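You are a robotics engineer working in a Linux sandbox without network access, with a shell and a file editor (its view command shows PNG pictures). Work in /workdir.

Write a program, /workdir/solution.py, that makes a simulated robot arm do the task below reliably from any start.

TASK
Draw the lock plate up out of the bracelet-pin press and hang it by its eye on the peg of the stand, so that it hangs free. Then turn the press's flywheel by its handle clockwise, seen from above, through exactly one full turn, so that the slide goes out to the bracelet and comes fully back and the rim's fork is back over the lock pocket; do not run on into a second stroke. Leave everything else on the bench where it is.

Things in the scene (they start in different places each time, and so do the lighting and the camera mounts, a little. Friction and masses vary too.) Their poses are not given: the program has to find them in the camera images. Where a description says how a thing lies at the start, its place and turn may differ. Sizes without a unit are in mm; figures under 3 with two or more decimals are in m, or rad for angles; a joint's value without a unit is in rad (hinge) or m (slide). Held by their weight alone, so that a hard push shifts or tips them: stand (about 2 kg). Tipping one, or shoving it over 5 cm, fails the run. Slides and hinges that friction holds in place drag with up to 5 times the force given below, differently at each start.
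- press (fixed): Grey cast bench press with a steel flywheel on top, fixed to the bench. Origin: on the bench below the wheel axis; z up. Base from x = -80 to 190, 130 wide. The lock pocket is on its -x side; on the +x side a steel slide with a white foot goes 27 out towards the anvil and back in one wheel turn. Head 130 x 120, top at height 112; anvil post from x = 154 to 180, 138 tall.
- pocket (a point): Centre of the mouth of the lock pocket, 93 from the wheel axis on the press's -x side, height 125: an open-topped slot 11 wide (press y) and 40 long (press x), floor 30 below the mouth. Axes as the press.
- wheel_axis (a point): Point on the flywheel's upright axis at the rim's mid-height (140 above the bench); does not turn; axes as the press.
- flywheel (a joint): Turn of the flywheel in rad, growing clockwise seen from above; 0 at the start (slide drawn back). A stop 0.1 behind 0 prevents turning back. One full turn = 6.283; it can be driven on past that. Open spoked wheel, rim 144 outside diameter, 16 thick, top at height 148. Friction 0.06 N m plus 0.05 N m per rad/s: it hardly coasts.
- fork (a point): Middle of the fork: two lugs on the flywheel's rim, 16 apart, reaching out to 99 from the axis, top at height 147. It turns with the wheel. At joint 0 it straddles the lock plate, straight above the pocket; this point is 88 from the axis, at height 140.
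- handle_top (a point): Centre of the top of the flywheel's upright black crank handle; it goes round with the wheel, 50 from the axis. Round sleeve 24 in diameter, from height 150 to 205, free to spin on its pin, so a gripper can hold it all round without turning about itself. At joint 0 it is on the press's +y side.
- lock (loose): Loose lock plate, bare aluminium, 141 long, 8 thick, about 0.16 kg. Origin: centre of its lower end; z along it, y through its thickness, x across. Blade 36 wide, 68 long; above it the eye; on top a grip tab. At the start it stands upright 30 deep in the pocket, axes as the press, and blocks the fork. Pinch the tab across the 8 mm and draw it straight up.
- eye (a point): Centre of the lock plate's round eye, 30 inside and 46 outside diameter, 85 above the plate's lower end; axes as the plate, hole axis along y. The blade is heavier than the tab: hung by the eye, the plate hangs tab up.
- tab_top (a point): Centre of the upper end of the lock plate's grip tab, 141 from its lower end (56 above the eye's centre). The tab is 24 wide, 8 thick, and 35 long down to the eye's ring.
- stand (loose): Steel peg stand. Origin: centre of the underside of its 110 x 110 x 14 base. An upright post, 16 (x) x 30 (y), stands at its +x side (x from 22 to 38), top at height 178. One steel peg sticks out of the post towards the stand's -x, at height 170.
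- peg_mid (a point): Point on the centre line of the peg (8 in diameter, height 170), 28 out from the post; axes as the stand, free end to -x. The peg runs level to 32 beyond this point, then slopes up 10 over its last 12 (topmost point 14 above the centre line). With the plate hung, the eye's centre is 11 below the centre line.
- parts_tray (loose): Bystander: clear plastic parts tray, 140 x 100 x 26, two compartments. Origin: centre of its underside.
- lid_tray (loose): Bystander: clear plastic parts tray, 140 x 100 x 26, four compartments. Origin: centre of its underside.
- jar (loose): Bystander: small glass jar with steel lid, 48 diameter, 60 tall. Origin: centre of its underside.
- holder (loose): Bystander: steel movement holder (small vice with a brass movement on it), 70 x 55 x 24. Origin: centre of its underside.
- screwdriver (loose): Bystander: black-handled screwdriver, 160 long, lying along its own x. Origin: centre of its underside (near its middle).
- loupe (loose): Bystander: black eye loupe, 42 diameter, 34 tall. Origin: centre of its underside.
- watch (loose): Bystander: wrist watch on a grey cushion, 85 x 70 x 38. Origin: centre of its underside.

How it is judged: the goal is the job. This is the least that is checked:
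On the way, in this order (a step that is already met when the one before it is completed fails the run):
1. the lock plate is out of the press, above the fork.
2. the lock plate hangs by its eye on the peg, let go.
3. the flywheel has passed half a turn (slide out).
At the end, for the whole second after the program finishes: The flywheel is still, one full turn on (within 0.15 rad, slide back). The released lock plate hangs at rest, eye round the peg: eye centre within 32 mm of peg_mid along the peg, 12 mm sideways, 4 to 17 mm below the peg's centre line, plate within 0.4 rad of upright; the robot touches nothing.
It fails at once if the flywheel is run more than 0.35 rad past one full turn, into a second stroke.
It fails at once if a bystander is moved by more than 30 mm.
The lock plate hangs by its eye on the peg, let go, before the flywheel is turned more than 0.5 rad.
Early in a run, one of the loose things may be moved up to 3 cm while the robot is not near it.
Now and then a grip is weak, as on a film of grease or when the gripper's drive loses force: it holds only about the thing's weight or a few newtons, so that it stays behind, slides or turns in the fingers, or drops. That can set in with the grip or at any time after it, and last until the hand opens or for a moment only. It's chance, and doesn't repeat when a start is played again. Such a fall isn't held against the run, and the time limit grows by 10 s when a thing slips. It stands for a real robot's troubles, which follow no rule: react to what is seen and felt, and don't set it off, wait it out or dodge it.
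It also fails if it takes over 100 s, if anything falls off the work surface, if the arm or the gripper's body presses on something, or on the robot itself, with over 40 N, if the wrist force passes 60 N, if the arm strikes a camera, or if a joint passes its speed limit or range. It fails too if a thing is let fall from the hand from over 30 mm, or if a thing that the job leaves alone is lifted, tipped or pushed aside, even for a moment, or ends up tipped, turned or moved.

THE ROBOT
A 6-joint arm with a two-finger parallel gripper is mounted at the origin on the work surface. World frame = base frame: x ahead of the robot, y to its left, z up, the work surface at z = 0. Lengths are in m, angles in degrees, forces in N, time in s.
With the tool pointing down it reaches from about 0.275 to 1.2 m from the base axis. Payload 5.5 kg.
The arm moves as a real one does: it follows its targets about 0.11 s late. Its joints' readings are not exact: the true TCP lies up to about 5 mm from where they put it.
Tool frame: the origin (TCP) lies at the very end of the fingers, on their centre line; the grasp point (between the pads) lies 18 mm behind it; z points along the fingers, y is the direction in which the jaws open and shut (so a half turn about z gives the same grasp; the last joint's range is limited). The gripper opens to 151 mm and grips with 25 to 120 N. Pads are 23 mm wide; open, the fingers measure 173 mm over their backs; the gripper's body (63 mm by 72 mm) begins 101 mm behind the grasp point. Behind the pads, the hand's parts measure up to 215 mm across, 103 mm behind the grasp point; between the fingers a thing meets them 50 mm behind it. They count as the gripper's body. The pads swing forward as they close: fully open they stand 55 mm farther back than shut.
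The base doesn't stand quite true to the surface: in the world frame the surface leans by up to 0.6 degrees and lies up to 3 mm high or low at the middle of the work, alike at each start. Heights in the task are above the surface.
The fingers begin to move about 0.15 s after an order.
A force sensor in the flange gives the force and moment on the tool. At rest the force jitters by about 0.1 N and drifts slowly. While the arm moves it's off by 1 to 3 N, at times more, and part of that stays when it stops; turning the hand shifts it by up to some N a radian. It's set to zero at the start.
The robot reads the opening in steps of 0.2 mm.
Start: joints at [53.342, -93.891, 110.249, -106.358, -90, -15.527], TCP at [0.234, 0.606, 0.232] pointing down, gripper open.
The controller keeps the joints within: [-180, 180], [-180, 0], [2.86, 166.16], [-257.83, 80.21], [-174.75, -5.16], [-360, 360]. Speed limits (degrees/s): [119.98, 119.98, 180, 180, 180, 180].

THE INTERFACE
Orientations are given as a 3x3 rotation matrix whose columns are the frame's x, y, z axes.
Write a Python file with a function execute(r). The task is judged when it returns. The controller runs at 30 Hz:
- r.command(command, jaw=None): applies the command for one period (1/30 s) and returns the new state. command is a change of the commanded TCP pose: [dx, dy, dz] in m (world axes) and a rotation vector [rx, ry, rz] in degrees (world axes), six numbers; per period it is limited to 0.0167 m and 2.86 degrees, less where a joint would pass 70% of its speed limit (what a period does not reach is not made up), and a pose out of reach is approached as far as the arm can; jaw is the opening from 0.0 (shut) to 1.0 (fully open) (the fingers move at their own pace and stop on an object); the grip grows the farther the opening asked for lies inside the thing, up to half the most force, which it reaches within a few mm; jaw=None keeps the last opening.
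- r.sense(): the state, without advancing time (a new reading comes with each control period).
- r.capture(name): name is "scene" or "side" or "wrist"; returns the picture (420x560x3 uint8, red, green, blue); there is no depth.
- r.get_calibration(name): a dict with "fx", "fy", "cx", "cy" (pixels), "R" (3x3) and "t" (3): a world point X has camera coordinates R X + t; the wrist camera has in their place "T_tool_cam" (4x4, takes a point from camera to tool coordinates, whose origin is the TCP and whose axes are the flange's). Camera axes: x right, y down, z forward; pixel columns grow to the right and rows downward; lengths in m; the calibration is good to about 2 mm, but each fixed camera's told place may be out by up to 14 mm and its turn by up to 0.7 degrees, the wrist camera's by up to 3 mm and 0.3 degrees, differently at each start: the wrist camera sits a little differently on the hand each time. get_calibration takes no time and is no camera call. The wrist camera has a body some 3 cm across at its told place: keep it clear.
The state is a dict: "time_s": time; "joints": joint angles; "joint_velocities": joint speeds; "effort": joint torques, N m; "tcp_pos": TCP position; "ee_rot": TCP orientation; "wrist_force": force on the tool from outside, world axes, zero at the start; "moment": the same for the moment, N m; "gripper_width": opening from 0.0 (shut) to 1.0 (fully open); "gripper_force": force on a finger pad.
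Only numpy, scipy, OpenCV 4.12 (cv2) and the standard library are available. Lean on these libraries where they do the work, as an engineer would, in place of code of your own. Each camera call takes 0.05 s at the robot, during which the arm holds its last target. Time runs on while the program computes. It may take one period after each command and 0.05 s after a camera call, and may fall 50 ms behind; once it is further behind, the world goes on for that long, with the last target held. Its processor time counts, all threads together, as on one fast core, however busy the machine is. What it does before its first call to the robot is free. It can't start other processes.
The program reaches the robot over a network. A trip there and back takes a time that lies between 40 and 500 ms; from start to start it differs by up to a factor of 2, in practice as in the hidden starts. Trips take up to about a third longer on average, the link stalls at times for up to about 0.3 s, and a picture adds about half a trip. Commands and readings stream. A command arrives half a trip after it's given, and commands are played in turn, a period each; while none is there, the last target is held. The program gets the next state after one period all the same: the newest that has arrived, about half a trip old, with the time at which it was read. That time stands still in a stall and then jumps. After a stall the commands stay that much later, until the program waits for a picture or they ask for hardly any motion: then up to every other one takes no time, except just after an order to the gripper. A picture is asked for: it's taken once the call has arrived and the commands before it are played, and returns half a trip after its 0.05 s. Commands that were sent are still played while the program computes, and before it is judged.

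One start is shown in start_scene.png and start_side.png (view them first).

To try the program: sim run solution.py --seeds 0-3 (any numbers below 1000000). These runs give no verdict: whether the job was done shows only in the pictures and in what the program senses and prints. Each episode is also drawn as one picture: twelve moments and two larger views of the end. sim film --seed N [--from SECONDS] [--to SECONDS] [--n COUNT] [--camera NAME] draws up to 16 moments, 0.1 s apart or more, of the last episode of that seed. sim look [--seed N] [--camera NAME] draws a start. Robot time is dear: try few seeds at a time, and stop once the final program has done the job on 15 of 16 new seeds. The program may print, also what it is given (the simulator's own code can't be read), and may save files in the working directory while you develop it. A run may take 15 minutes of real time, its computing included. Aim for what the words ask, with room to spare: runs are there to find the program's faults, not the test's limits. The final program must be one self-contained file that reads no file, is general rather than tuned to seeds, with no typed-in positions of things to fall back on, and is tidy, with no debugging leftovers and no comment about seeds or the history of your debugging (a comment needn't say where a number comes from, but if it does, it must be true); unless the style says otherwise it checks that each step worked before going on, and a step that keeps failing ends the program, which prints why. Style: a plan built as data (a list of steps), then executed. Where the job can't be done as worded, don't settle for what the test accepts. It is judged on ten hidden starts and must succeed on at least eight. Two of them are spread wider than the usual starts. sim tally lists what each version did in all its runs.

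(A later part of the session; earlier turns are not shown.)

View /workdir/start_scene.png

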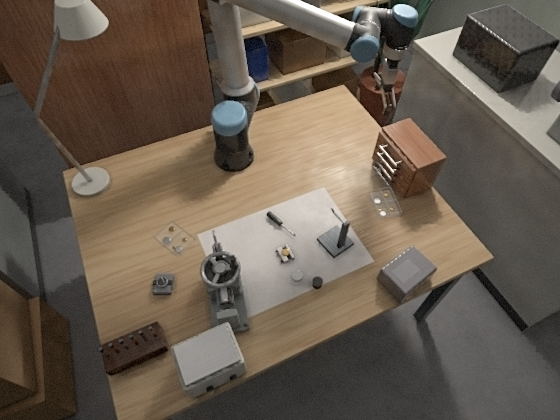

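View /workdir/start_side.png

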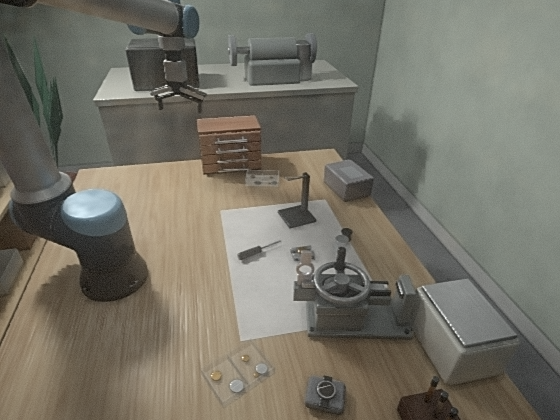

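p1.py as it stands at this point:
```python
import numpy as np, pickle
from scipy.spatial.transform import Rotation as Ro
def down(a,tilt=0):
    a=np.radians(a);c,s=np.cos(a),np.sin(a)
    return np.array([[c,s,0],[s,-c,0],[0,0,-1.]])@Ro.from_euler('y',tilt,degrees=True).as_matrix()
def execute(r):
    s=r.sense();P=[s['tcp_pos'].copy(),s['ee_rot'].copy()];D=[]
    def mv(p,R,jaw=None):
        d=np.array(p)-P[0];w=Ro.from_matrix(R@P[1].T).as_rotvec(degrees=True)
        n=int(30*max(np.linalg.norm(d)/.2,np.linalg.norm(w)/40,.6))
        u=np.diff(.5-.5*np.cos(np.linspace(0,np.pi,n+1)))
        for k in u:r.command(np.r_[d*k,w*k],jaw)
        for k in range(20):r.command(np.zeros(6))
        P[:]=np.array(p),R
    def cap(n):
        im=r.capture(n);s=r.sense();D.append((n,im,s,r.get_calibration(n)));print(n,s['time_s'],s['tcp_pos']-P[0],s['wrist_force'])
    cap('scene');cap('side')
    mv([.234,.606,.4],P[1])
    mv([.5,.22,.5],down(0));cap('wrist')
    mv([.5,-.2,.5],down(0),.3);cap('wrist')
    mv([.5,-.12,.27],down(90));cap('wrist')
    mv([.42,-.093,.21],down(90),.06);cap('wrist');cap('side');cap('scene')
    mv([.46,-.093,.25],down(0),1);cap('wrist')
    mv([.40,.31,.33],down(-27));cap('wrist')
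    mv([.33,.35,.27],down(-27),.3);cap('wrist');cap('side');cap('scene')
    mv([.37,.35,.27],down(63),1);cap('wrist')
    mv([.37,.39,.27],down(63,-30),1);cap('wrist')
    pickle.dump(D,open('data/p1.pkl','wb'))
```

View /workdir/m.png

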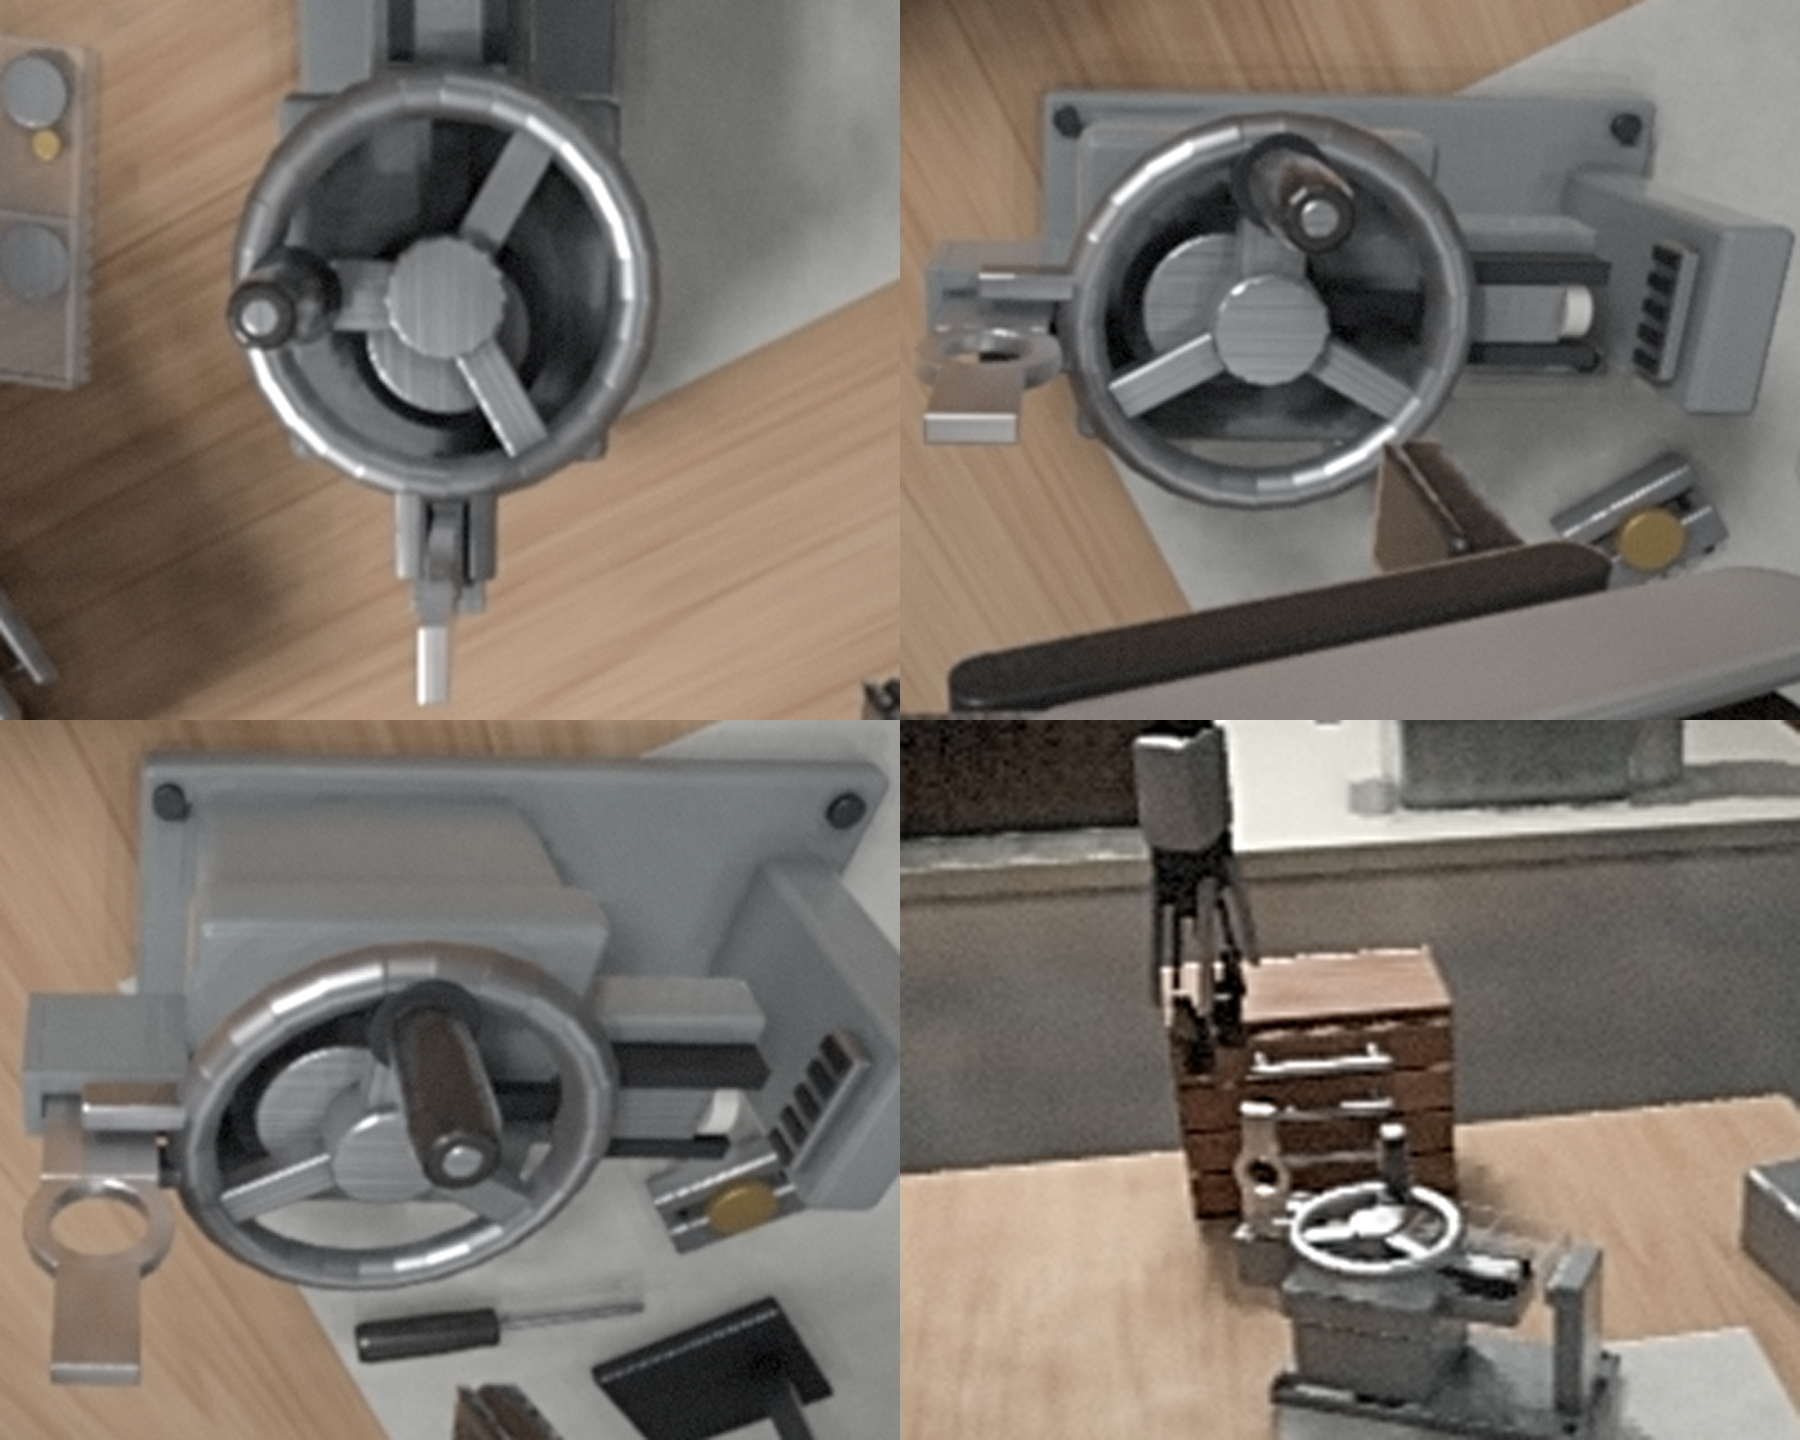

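```bash
cd /workdir; cat > vis.py <<'E'
from dataclasses import dataclass, field
from itertools import product

import cv2
import numpy as np
from scipy.optimize import least_squares
from scipy.spatial.transform import Rotation

cv2.setNumThreads(1)

MM = 1e-3
X, Y, Z = np.eye(3)
inv, norm = np.linalg.inv, np.linalg.norm

# Sizes in mm, in the frame of the thing they belong to.
JAW_SPAN = 151
EYE = 85                    # eye centre above the plate's lower end
TAB_TOP = 56                # above the eye centre, which is the plate's origin here
EYE_IN_PRESS = (-93, 0, 95 + EYE)
CRANK = 50
PEG_HEIGHT = 170


# ---------------------------------------------------------------- geometry

def frame(at=(0, 0, 0), **turns):
    """4x4 pose from a place in mm and turns in degrees, e.g. frame(p, z=90, x=180)."""
    pose = np.eye(4)
    pose[:3, 3] = np.multiply(at, MM)
    if turns:
        pose[:3, :3] = Rotation.from_euler("".join(turns).upper(), [list(turns.values())],
                                           degrees=True).as_matrix()[0]
    return pose


def twist(values):
    """4x4 pose from a shift in mm and a rotation vector in degrees."""
    pose = frame(values[:3])
    pose[:3, :3] = cv2.Rodrigues(np.radians(values[3:]))[0]
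    return pose


def apply(pose, points):
    return points @ pose[:3, :3].T + pose[:3, 3]


def place(pose):
    """Origin of a pose in mm."""
    return pose[:3, 3] / MM


def heading(pose):
    return np.degrees(np.arctan2(pose[1, 0], pose[0, 0]))


def wrap(degrees):
    return (degrees + 180) % 360 - 180


def unit(vectors):
    return vectors / (norm(vectors, axis=-1, keepdims=True) + 1e-12)


def circle(radius, centre=(0, 0), count=48):
    angles = np.linspace(0, 2 * np.pi, count, endpoint=False)
    return np.c_[np.cos(angles), np.sin(angles)] * radius + centre


def rectangle(x0, x1, y0, y1):
    return np.array([(x0, y0), (x1, y0), (x1, y1), (x0, y1)], float)


def along(start, end, step):
    """Points spread over a segment, about a step apart, short of its ends."""
    count = max(1, round(norm(np.subtract(end, start)) / step))
    return np.linspace(start, end, 2 * count + 1)[1::2]


# ---------------------------------------------------------------- models

class Model:
    """Points on a thing's edges, and boxes that hide them. Sizes are given in mm."""

    def __init__(self):
        # Per row: point, tangent, the two adjoining faces' normals, signed radius of a rod.
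        self.edges = np.zeros((0, 13))
        self.solids = []

    def _add(self, points, tangent, face_a=(0, 0, 0), face_b=(0, 0, 0), radius=0):
        columns = [np.broadcast_to(v, points.shape) for v in (points * MM, tangent, face_a, face_b)]
        radii = np.full((len(points), 1), radius * MM)
        self.edges = np.vstack([self.edges, np.hstack(columns + [radii])])

    def solid(self, low, high, pose=np.eye(4)):
        self.solids.append((inv(pose), np.multiply(low, MM), np.multiply(high, MM)))

    def box(self, low, high, pose=np.eye(4), step=4):
        self.solid(low, high, pose)
        axes = pose[:3, :3].T
        for k, sign_i, sign_j in product(range(3), (-1, 1), (-1, 1)):
            i, j = (k + 1) % 3, (k + 2) % 3
            ends = np.array([low, high], float)
            ends[:, i], ends[:, j] = ends[int(sign_i > 0), i], ends[int(sign_j > 0), j]
            self._add(along(*ends, step) @ axes + place(pose), axes[k],
                      sign_i * axes[i], sign_j * axes[j])

    def rod(self, start, end, radius):
        for side in (-radius, radius):
            self._add(along(start, end, 3), unit(np.subtract(end, start)), radius=side)

    def hoop(self, height, radius, thickness):
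        out = np.c_[circle(1, count=90), np.zeros(90)]
        for side in (-thickness / 2, thickness / 2):
            self._add(out * radius + height * Z, np.cross(Z, out), radius=side)

    def round_edge(self, pose, radius, wall=0):
        """Edge of a round face whose normal is the pose's z; wall: 1 outer, -1 bore, 0 flush."""
        count = max(16, 2 * round(radius))
        out = circle(1, count=count) @ pose[:3, :2].T
        up = pose[:3, 2]
        self._add(out * radius + place(pose), np.cross(up, out), up, wall * out)

    def hides(self, points, eye):
        """Which points have a solid between them and the eye."""
        hidden = np.zeros(len(points), bool)
        for into, low, high in self.solids:
            start = apply(into, points)
            ray = apply(into, eye) - start + 1e-9
            a, b = (low + 0.2 * MM - start) / ray, (high - 0.2 * MM - start) / ray
            hidden |= np.maximum(a, b).min(1) > np.maximum(np.minimum(a, b).max(1), 0)
        return hidden

    def contour(self, eye):
        """Points and tangents of the outlines that show from the eye."""
        points, tangents, face_a, face_b, radii = np.split(self.edges, (3, 6, 9, 12), axis=1)
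        sight = eye - points
        outline = ((sight * face_a).sum(1) > 0) != ((sight * face_b).sum(1) > 0)
        keep = outline | (radii[:, 0] != 0)
        points = (points + radii * unit(np.cross(tangents, sight)))[keep]
        shown = ~self.hides(points, eye)
        return points[shown], tangents[keep][shown]


def wheel_model():
    model = Model()
    model.hoop(140, 64, 16)
    for angle in range(0, 360, 24):
        model.solid((58.5, -13, 135), (68.5, 13, 145), frame(z=angle))
    for angle in (90, 210, 330):
        model.box((19, -7, 135), (60, 7, 145), frame(z=angle))
    for y in (-15, 8):
        model.box((-99, y, 133), (-66, y + 7, 147), step=3)
    model.round_edge(frame((0, 0, 150)), 19)
    model.solid((-16, -16, 112), (16, 16, 149))
    model.rod((0, CRANK, 155), (0, CRANK, 204), 12)
    model.round_edge(frame((0, CRANK, 204)), 12, wall=1)
    model.round_edge(frame((0, CRANK, 206)), 5)
    for angle in (0, 45):
        model.solid((-8.4, -8.4, 145), (8.4, 8.4, 204), frame((0, CRANK, 0), z=angle))
    return model


def press_model():
    model = wheel_model()
    model.box((-80, -65, 0), (190, 65, 16), step=5)
    model.box((-65, -60, 90), (65, 60, 112), step=6)
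    model.box((154, -40, 16), (180, 40, 138), step=6)
    model.box((-119, -12, 85), (-65, 12, 125))
    model.solid((-60, -50, 16), (60, 50, 90))
    model.solid((-111, -4, 95), (-75, 4, 236))
    return model


def stand_model():
    model = Model()
    model.box((-55, -55, 0), (55, 55, 14))
    model.box((22, -15, 10), (38, 15, 178))
    model.rod((22, 0, PEG_HEIGHT), (-38, 0, PEG_HEIGHT), 4)
    model.rod((-38, 0, PEG_HEIGHT), (-50, 0, PEG_HEIGHT + 10), 4)
    return model


def plate_model():
    model = Model()
    model.box((-18, -4, -EYE), (18, 4, 68 - EYE), step=3)
    model.box((-12, -4, 20), (12, 4, TAB_TOP), step=2)
    for side in (-1, 1):
        face = frame((0, 4 * side, 0), x=-90 * side)
        model.round_edge(face, 23, wall=1)
        model.round_edge(face, 15, wall=-1)
    for angle in range(0, 360, 30):
        model.solid((15.3, -4, -5.5), (22, 4, 5.5), frame(y=angle))
    return model


WHEEL, PRESS, STAND, PLATE = wheel_model(), press_model(), stand_model(), plate_model()

# Closed outlines as seen from above, by height, for the coarse search.
PRESS_OUTLINES = {140: [circle(72), circle(56), circle(19), rectangle(154, 180, -40, 40)],
                  12: [rectangle(-80, 190, -65, 65)]}
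STAND_OUTLINES = {12: [rectangle(-55, 55, -55, 55)],
                  173: [rectangle(22, 38, -15, 15), rectangle(-52, 22, -4, 4)]}


# ---------------------------------------------------------------- vision

class View:
    """A picture with its camera's pose and the place of the hand that may block it."""

    def __init__(self, image, calibration, tool, opening):
        lab = cv2.cvtColor(image.astype(np.float32) / 255, cv2.COLOR_RGB2Lab)
        self.lab = cv2.GaussianBlur(lab * np.float32([1, 1.5, 1.5]), (0, 0), 0.7)
        self.gradient = [cv2.Sobel(self.lab, -1, *order, scale=1 / 8) for order in ((1, 0), (0, 1))]
        self.focal = np.array([calibration["fx"], calibration["fy"]])
        self.centre = np.array([calibration["cx"], calibration["cy"]])
        if "T_tool_cam" in calibration:
            self.camera = tool @ calibration["T_tool_cam"]
        else:
            self.camera = inv(np.vstack([np.c_[calibration["R"], calibration["t"]], (0, 0, 0, 1)]))
        self.into_camera, self.tool = inv(self.camera), tool
        self.hand = Model()
        tip, gap = 2 - 55 * (opening / JAW_SPAN) ** 3, opening / 2
        for finger in (frame(), frame(z=180)):
            self.hand.solid((-11, gap + 0.5, -120), (11, gap + 13, tip), finger)
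            self.hand.solid((-20, gap + 4, -200), (20, gap + 35, tip - 40), finger)
        self.hand.solid((-30, -100, -200), (30, 100, -112))

    def project(self, points):
        local = apply(self.into_camera, points)
        return local[..., :2] / np.maximum(local[..., 2:], 0.01) * self.focal + self.centre

    def contour(self, model, pose):
        """The model's outline points that are in sight, their pixels and image normals."""
        eye = self.camera[:3, 3]
        points, tangents = model.contour(apply(inv(pose), eye))
        pixels = self.project(apply(pose, points))
        run = unit(self.project(apply(pose, points + tangents * MM)) - pixels)
        keep = ((pixels > 4) & (pixels < np.subtract(self.lab.shape[1::-1], 5))).all(1)
        keep &= ~self.hand.hides(apply(inv(self.tool) @ pose, points), apply(inv(self.tool), eye))
        return points[keep], pixels[keep], (run[:, ::-1] * (1, -1))[keep]

    def edge_strength(self, pixels, normals, offsets):
        """Strength, 0 to 1, of an edge that lies across each normal, at offsets along it."""
        if not len(pixels):
            return np.zeros((0, len(offsets)))
        spots = (pixels[:, None] + normals[:, None] * offsets[:, None]).astype(np.float32)
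        gx, gy = (cv2.remap(g, spots, None, cv2.INTER_CUBIC) for g in self.gradient)
        nx, ny = normals.T[:, :, None, None]
        step = np.maximum(norm(gx * nx + gy * ny, axis=2) - norm(gx * ny - gy * nx, axis=2), 0)
        return step / (step + 3)

    def edge_map(self, points):
        """Edge directions, as doubled-angle vectors, of the picture cast on a grid of points."""
        pixels = self.project(points).astype(np.float32)
        top = cv2.remap(self.lab, pixels, None, cv2.INTER_LINEAR, borderValue=(np.nan,) * 3)
        gx, gy = (cv2.Sobel(top, -1, *order, scale=1 / 8) for order in ((1, 0), (0, 1)))
        doubled = np.dstack([(gx * gx - gy * gy).sum(2), (2 * gx * gy).sum(2)])
        return np.nan_to_num(doubled / ((gx * gx + gy * gy).sum(2, keepdims=True) + 12))


def search(outlines, views, low, high, cell=3.0, turn=7.5, count=4):
    """Likeliest poses of a thing's outlines on the bench between two corners, in mm."""
    half = int(max(norm(line, axis=1).max() for lines in outlines.values() for line in lines) / cell) + 2
    xs, ys = (np.arange(a - half * cell, b + half * cell, cell) for a, b in zip(low, high))
    gx, gy = np.meshgrid(xs, ys)
    edges = np.dstack([sum(v.edge_map(np.dstack([gx, gy, np.full_like(gx, height)]) * MM) for v in views)
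                       for height in outlines])
    edges = cv2.GaussianBlur(edges, (0, 0), 1.0)
    layers = []
    for lines in outlines.values():
        samples = [(complex(*p), complex(*unit(b - a))) for line in lines
                   for a, b in zip(line, np.roll(line, -1, 0)) for p in along(a, b, cell)]
        layers.append(np.array(samples).T)
    angles, scores = np.arange(-180, 180, turn), []
    for spin in np.exp(1j * np.radians(angles)):
        template = np.zeros((2 * half + 1, 2 * half + 1, len(layers)), np.complex64)
        for k, (points, tangents) in enumerate(layers):
            spots = np.round(points * spin / cell)
            template[spots.imag.astype(int) + half, spots.real.astype(int) + half, k] = (tangents * spin) ** 2
        scores.append(cv2.matchTemplate(edges, template.view(np.float32), cv2.TM_CCORR))
    scores, poses = np.array(scores), []
    for _ in range(count):
        k, row, col = np.unravel_index(scores.argmax(), scores.shape)
        poses.append(frame((xs[col + half], ys[row + half], 0), z=angles[k]))
        scores[abs(wrap(angles - angles[k])) < 25, max(row - 8, 0):row + 9, max(col - 8, 0):col + 9] = -np.inf
    return poses


def support(model, pose, views, reach=1.0):
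    """Mean edge strength under the model's outlines."""
    offsets = np.linspace(-reach, reach, 5)
    strengths = np.concatenate([v.edge_strength(*v.contour(model, pose)[1:], offsets).max(1) for v in views])
    return strengths.sum() / max(len(strengths), 20)


def fit(model, guess, views, freedom, reaches=(8, 5, 3, 2)):
    """Pull the model's outlines onto the pictures' edges; returns the pose and its support.

    freedom: how far the pose may be from the guess, in mm and degrees, in its own axes.
    reaches: how many pixels away an edge is looked for, round by round.
    """
    freedom = np.array(freedom, float)
    basis = np.diag(freedom)[freedom > 0]
    values = np.zeros(len(basis))

    def residuals(trial, matches):
        moved = guess @ twist(trial @ basis)
        return np.concatenate([trial / 2] + [((view.project(apply(moved, points)) - edges) * pull).sum(1)
                                             for view, points, edges, pull in matches])

    for reach in reaches:
        offsets, matches = np.linspace(-reach, reach, 25), []
        for view in views:
            points, pixels, normals = view.contour(model, guess @ twist(values @ basis))
            strength = view.edge_strength(pixels, normals, offsets)
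            peaks = strength[:, 1:-1] * (strength[:, 1:-1] >= np.maximum(strength[:, :-2], strength[:, 2:]))
            peaks = peaks * (1 - 0.5 * (offsets[1:-1] / reach) ** 2)
            edges = pixels + normals * offsets[1 + peaks.argmax(1), None]
            matches.append((view, points, edges, normals * peaks.max(1, keepdims=True)))
        values = least_squares(residuals, values, args=(matches,), loss="cauchy",
                               f_scale=reach / 6, max_nfev=8).x
    pose = guess @ twist(values @ basis)
    return pose, support(model, pose, views)


def best_fit(model, guesses, views, freedom, **options):
    return max((fit(model, g, views, freedom, **options) for g in guesses), key=lambda found: found[1])

E
cat > dbg.py <<'E'
import numpy as np,cv2,pickle
from vis import *
np.set_printoptions(precision=2,suppress=True,linewidth=150)
def mk(d):
    n,im,s,c=d[:4];T=np.eye(4);T[:3,:3]=s['ee_rot'];T[:3,3]=s['tcp_pos'];v=View(im,c,T,s['gripper_width']*151);v.im=im;v.name=n;v.t=s['time_s'];return v
def load(f):return [mk(d) for d in pickle.load(open(f,'rb'))]
def draw(v,items,size=600,pad=15,dots=True):
    px=np.vstack([v.contour(m,p)[1] for m,p in items])
    if not len(px):return np.zeros((size,size,3),np.uint8)
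    c=(px.min(0)+px.max(0))/2;w=(px.max(0)-px.min(0)).max()+2*pad;k=size/w
    M=np.array([[k,0,size/2-k*c[0]],[0,k,size/2-k*c[1]]]);o=cv2.warpAffine(v.im[...,::-1].copy(),M,(size,size),flags=cv2.INTER_CUBIC)
    if dots:
      for p in px@M[:,:2].T+M[:,2]:cv2.circle(o,tuple(np.round(p).astype(int)),1,(0,255,0),-1)
    return o
def grid(I,n=3,f='m.png'):
    I=list(I)+[np.zeros_like(I[0])]*(-len(I)%n);cv2.imwrite(f,np.vstack([np.hstack(I[i:i+n]) for i in range(0,len(I),n)]))
def desc(p):return f"{place(p)} {Rotation.from_matrix(p[:3,:3]).as_euler('ZYX',degrees=True)}"
E
cat > t1.py <<'E'
from dbg import *
import time
V=load('data/p1.pkl');R={}
for n,M,O in(('p',PRESS,PRESS_OUTLINES),('s',STAND,STAND_OUTLINES)):
    t=time.process_time();G=search(O,V[2:4],(280,-480),(820,480));print(time.process_time()-t)
    for g in G:
        t=time.process_time();p,s=fit(M,g,V[2:4],(20,20,3,0,0,10));print(desc(g),desc(p),s,time.process_time()-t)
    R[n]=best_fit(M,G,V[2:4],(20,20,3,0,0,10))[0]
for i in (2,9,10,13,14):p,s=fit(PRESS,R['p'],[V[i]],(20,20,3,0,0,10));print(i,desc(p),s)
P,s=fit(PRESS,R['p'],[V[i] for i in (2,9,10,13,14)],(20,20,3,.5,.5,10));print(desc(P),s)
for i in (4,5,8):p,s=fit(STAND,R['s'],[V[i]],(20,20,3,0,0,10));print(i,desc(p),s)
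S,s=fit(STAND,R['s'],[V[i] for i in (2,3,4,5,8)],(20,20,3,.5,.5,10));print(desc(S),s)
grid([draw(V[i],[(PRESS,P),(PLATE,P@frame(EYE_IN_PRESS))],640) for i in (2,9,13,14)]+[draw(V[i],[(STAND,S)],640) for i in (4,5)])
E
python3 t1.py
```

View /workdir/m.png

```text
1.1707078969999998
[352. -18.   0.] [90.  0.  0.] [352.36 -18.99   1.07] [91.99  0.    0.  ] 0.07728490231385096 0.10391594699999995
[352.  -3.   0.] [-90.   0.   0.] [355.64  -1.18  -2.1 ] [-90.21   0.     0.  ] 0.07814409946930824 0.107368927
[352.  27.   0.] [-90.   0.   0.] [355.35  24.36  -1.28] [-90.56   0.     0.  ] 0.07960353363966098 0.1032265830000001
[352.  15.   0.] [90.  0.  0.] [358.9   14.59  17.94] [92.37  0.    0.  ] 0.08125458920998403 0.10154836900000008
0.8987389769999994
[445. -27.   0.] [82.5  0.   0. ] [452.23 -33.04  -1.02] [85.44  0.    0.  ] 0.07734677486698845 0.05533636099999928
[319.  12.   0.] [82.5  0.   0. ] [320.72  15.01   0.17] [74.91  0.    0.  ] 0.034441906868162266 0.035444973999999796
[331.  30.   0.] [-90.   0.   0.] [325.15  39.06  -1.39] [-88.93   0.     0.  ] 0.0832913094759608 0.038938443000000156
[334.  12.   0.] [172.5   0.    0. ] [334.13  10.29   0.22] [169.75   0.     0.  ] 0.026752170113767303 0.033662983000000146
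2 [375.7   26.29  62.03] [91.4  0.   0. ] 0.09169570830775269
9 [361.63  14.92  18.34] [93.23  0.    0.  ] 0.07577016221081777
10 [364.89  18.63  18.56] [94.58  0.    0.  ] 0.08184002831999647
13 [341.9   14.34  17.91] [87.54  0.    0.  ] 0.15372781329687166
14 [358.68  43.85  55.53] [90.3  0.   0. ] 0.19629486981771654
[365.5   20.27  29.58] [93.01  0.02 -2.09] 0.08664864083979687
4 [327.43  39.61  -1.37] [-91.31   0.     0.  ] 0.044505021076149204
5 [322.22  38.56  -1.31] [-88.67   0.     0.  ] 0.06255978596398286
8 [325.11  41.45  -1.12] [-94.62   0.     0.  ] 0.050115855632705
[324.    40.32  -6.37] [-90.96   0.07   0.76] 0.0647994448535444
```

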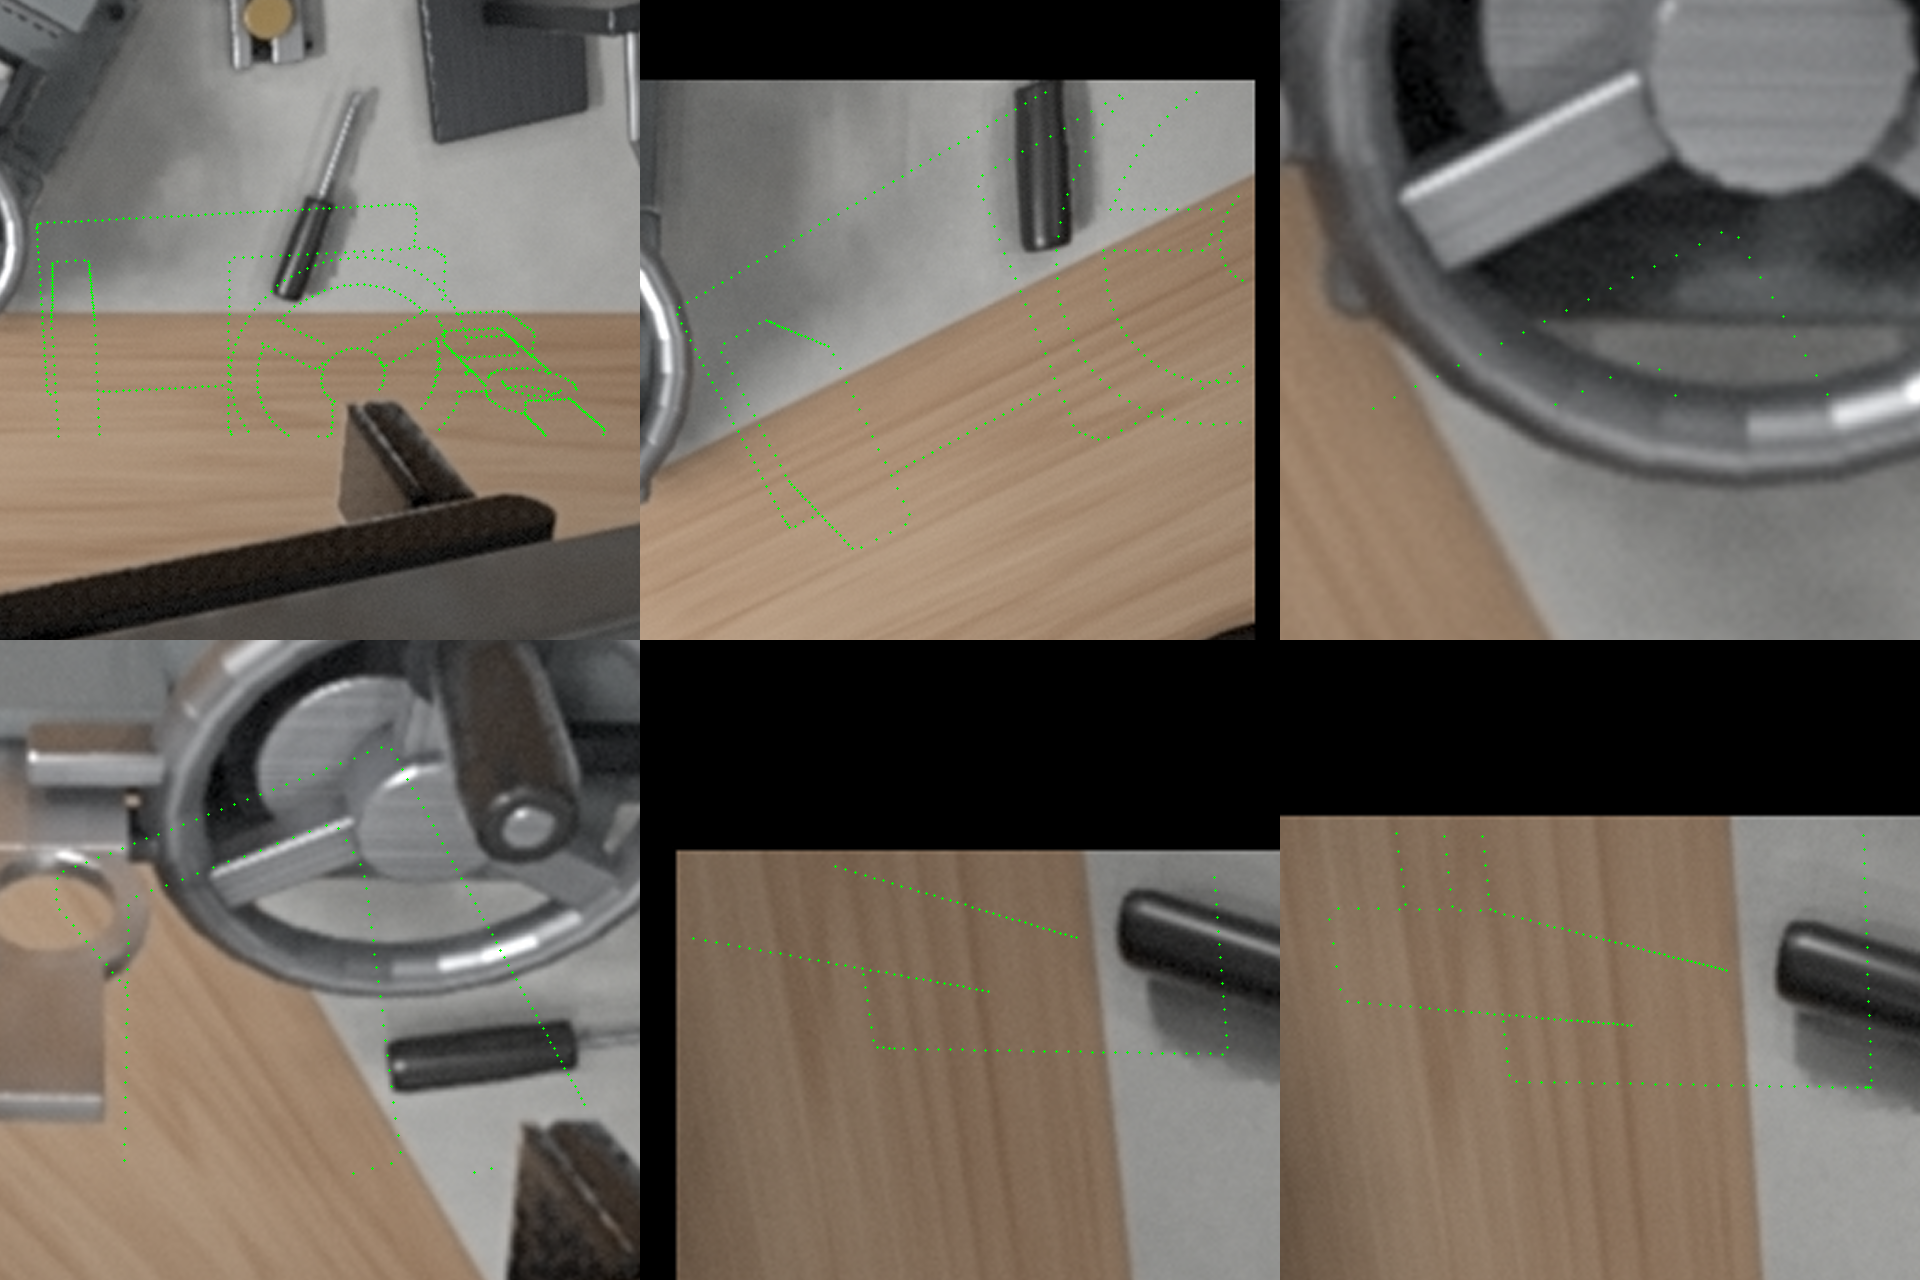

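```bash
cd /workdir; python3 - <<'E'
s=open('vis.py').read()
s=s.replace("= (tangents * spin) ** 2","= -(tangents * spin) ** 2").replace("cell=3.0, turn=7.5","cell=4.0, turn=8")
s=s.replace("""    values = np.zeros(len(basis))

    def residuals(trial, matches):
        moved = guess @ twist(trial @ basis)
        return np.concatenate([trial / 2] + [((view.project(apply(moved, points)) - edges) * pull).sum(1)
                                             for view, points, edges, pull in matches])
""","""    values = np.zeros(len(basis))

    def residuals(trial, matches, scale):
        moved = guess @ twist(trial @ basis)
        misses = np.concatenate([((view.project(apply(moved, points)) - edges) * pull).sum(1)
                                 for view, points, edges, pull in matches])
        return np.r_[trial, np.sign(misses) * scale * np.sqrt(np.log1p((misses / scale) ** 2))]
""").replace("""args=(matches,), loss="cauchy",
                               f_scale=reach / 6, max_nfev=8).x""","""args=(matches, reach / 5), ftol=1e-3).x""")
open('vis.py','w').write(s)
E
OMP_NUM_THREADS=1 python3 t1.py
```

View /workdir/m.png

```text
0.6547487770000001
[436. 288.   0.] [-28.   0.   0.] [435.99 287.24  -1.59] [-28.24   0.     0.  ] 0.5260093348687997 0.08669296100000001
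[ 280. -148.    0.] [92.  0.  0.] [ 275.58 -158.08    0.65] [89.92  0.    0.  ] 0.27683797530887533 0.08475736700000014
[ 520. -136.    0.] [-164.    0.    0.] [ 517.14 -136.99   -1.17] [-166.68    0.      0.  ] 0.1546894126588773 0.10489275899999995
[ 412. -108.    0.] [-92.   0.   0.] [ 410.   -110.51    0.49] [-89.8   0.    0. ] 0.1259971205721687 0.0981529499999998
0.4945280190000001
[ 540. -120.    0.] [12.  0.  0.] [ 538.79 -121.13   -1.22] [12.79  0.    0.  ] 0.605940578839188 0.03858726800000012
[ 536. -120.    0.] [-164.    0.    0.] [ 536.39 -121.45   -2.22] [-167.39    0.      0.  ] 0.4479584886753668 0.03836580600000028
[ 540. -124.    0.] [100.   0.   0.] [ 538.83 -121.69   -2.52] [103.19   0.     0.  ] 0.33729025532278567 0.040768792000000165
[ 536. -120.    0.] [-76.   0.   0.] [ 538.92 -121.77   -3.07] [-76.92   0.     0.  ] 0.3602712920993092 0.03984090599999979
2 [436.5  287.31   0.65] [-28.01   0.     0.  ] 0.551902080532605
9 [437.38 288.84   1.86] [-27.51   0.     0.  ] 0.5697429670323938
10 [437.57 288.7    1.88] [-27.61   0.     0.  ] 0.5351157727278919
13 [438.67 285.87   2.16] [-27.85   0.     0.  ] 0.4702426799390603
14 [439.18 286.85   3.15] [-28.09   0.     0.  ] 0.47943239678474286
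[438.59 286.48   2.99] [-27.88  -0.28  -0.18] 0.5074966335769573
4 [ 539.01 -123.61   -1.36] [13.51  0.    0.  ] 0.6049477155590903
5 [ 539.25 -124.49   -1.55] [13.18  0.    0.  ] 0.6002910827967567
8 [ 537.22 -121.93   -4.03] [13.16  0.    0.  ] 0.6043071265079654
[ 538.8  -123.27   -2.  ] [13.15  0.11 -0.84] 0.5684020059971789
```

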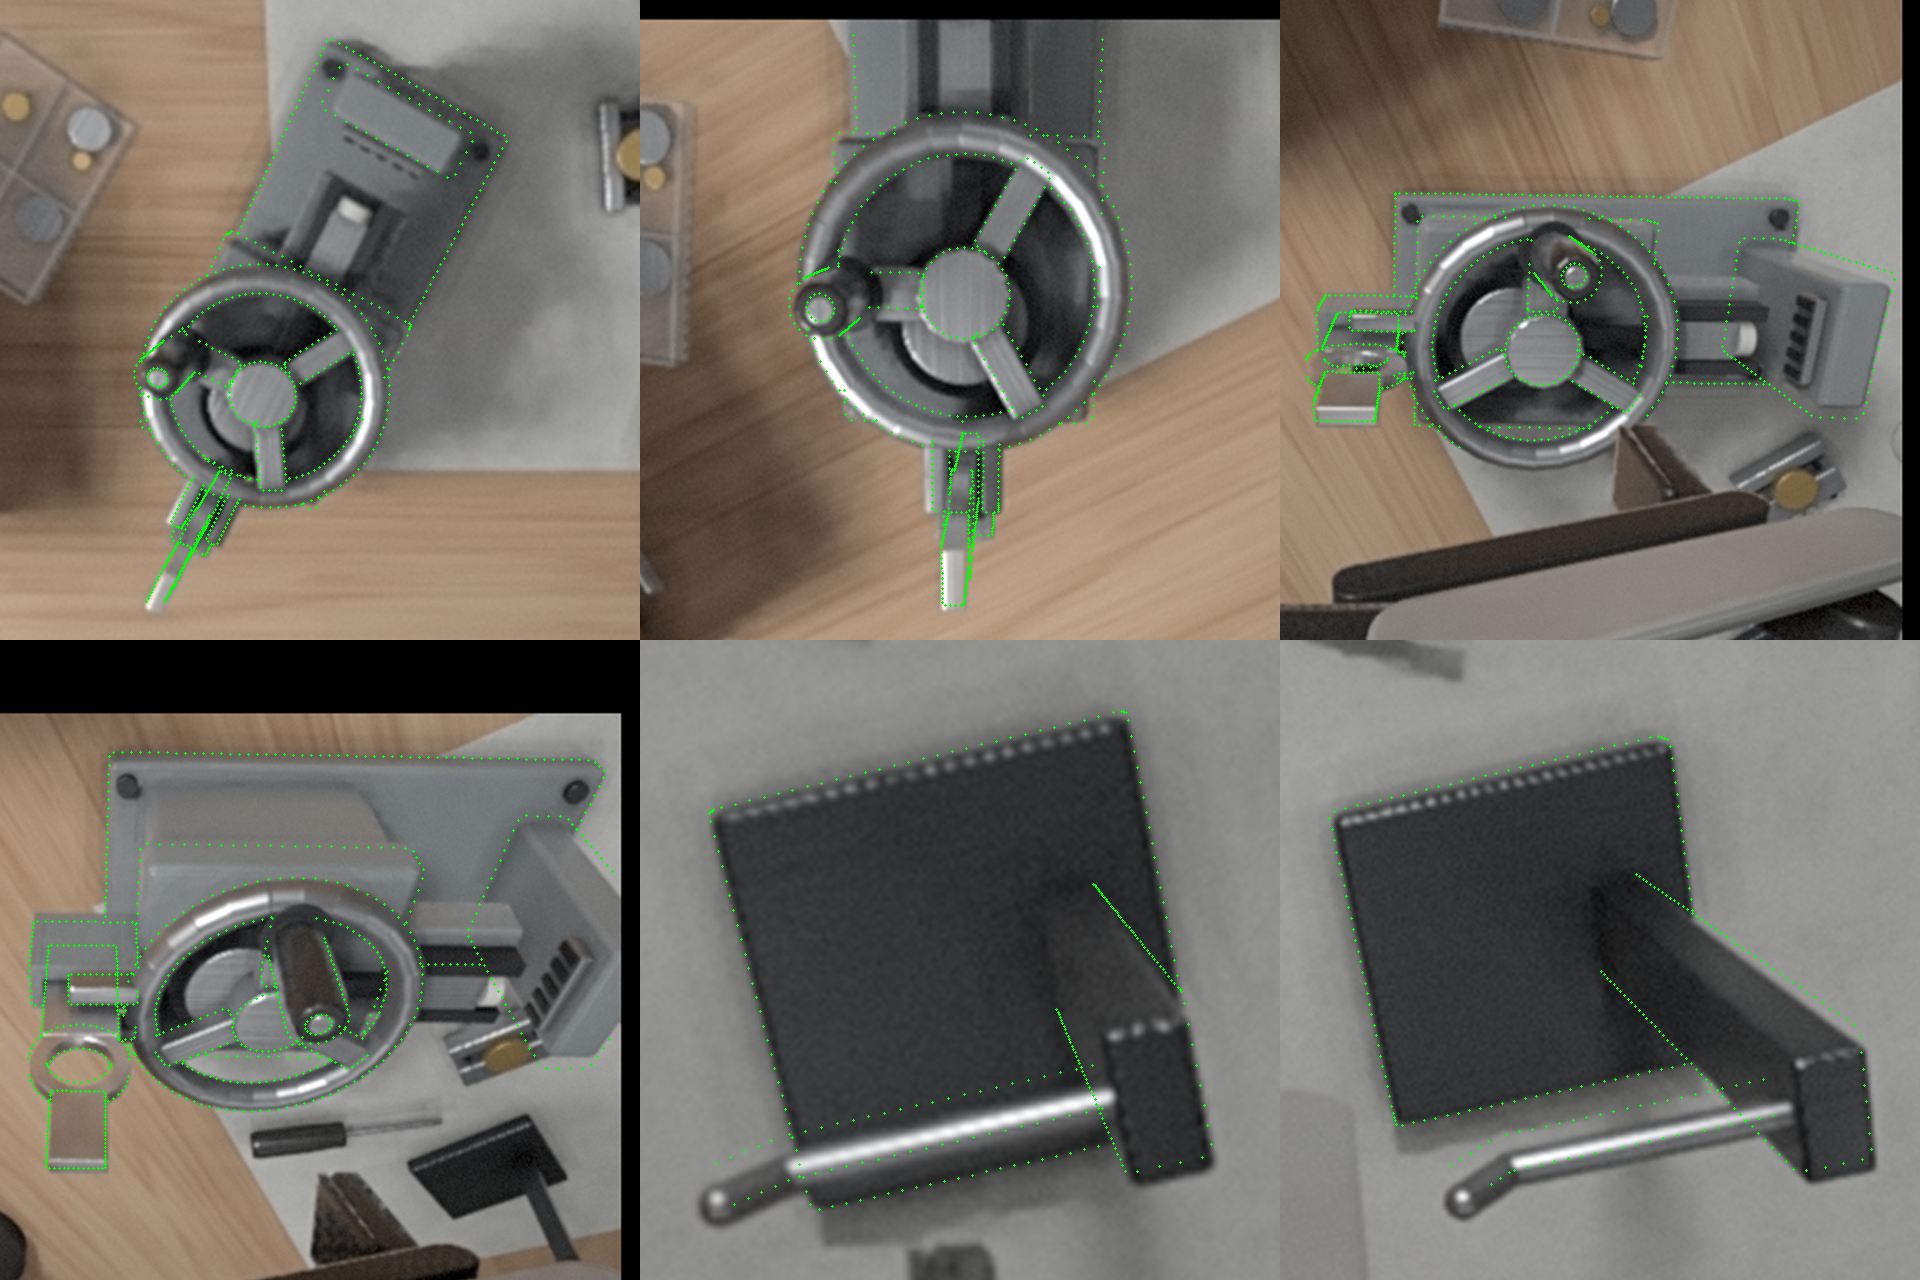

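```bash
cd /workdir; sed -i 's/(154, -40, 16), (180, 40, 138)/(154, -35, 16), (180, 35, 138)/; s/rectangle(154, 180, -40, 40)/rectangle(154, 180, -35, 35)/; s/(-119, -12, 85), (-65, 12, 125)/(-119, -12, 80), (-65, 12, 125)/; s/for y in (-15, 8)/for y in (-16, 8)/; s/y + 7, 147/y + 8, 147/' vis.py
cat > t2.py <<'E'
from dbg import *
V=load('data/p1.pkl');I=[]
for i in (2,3,4,5,8):
    for fr in ((20,20,3,0,0,10),(20,20,3,.3,.3,10)):
        p,s=fit(STAND,frame((539,-122,-1),z=13),[V[i]],fr);print(i,desc(p),s,place(p@frame((-6,0,170))))
    I.append(draw(V[i],[(STAND,p)],640))
grid(I)
E
python3 t2.py
```

View /workdir/m.png

```text
2 [ 539.32 -122.6    -4.56] [12.81  0.    0.  ] 0.6435485537362396 [ 533.47 -123.93  165.44]
2 [ 539.25 -122.39   -4.26] [12.83 -0.    0.32] 0.6419388871842971 [ 533.6  -124.65  165.73]
3 [ 535.95 -121.36   -1.89] [12.87  0.    0.  ] 0.568117602198802 [ 530.1  -122.69  168.11]
3 [ 535.93 -121.75   -2.7 ] [12.99  0.23 -0.22] 0.5964889501363412 [ 530.6  -122.32  167.32]
4 [ 539.01 -123.6    -1.29] [13.51  0.    0.  ] 0.6047957554532276 [ 533.17 -125.    168.71]
4 [ 538.87 -123.61   -1.48] [13.31  0.1   0.13] 0.5969651209512147 [ 533.41 -125.3   168.53]
5 [ 539.22 -124.46   -1.45] [13.14  0.    0.  ] 0.5997985835819589 [ 533.38 -125.83  168.55]
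5 [ 539.35 -124.23   -2.93] [12.92  0.19  0.39] 0.6053871532887048 [ 534.32 -126.59  167.08]
8 [ 537.21 -121.93   -4.  ] [13.15  0.    0.  ] 0.6042787713475342 [ 531.37 -123.3   166.  ]
8 [ 536.98 -121.5    -3.47] [13.13  0.08  0.22] 0.5972269004219957 [ 531.51 -123.44  166.54]
```

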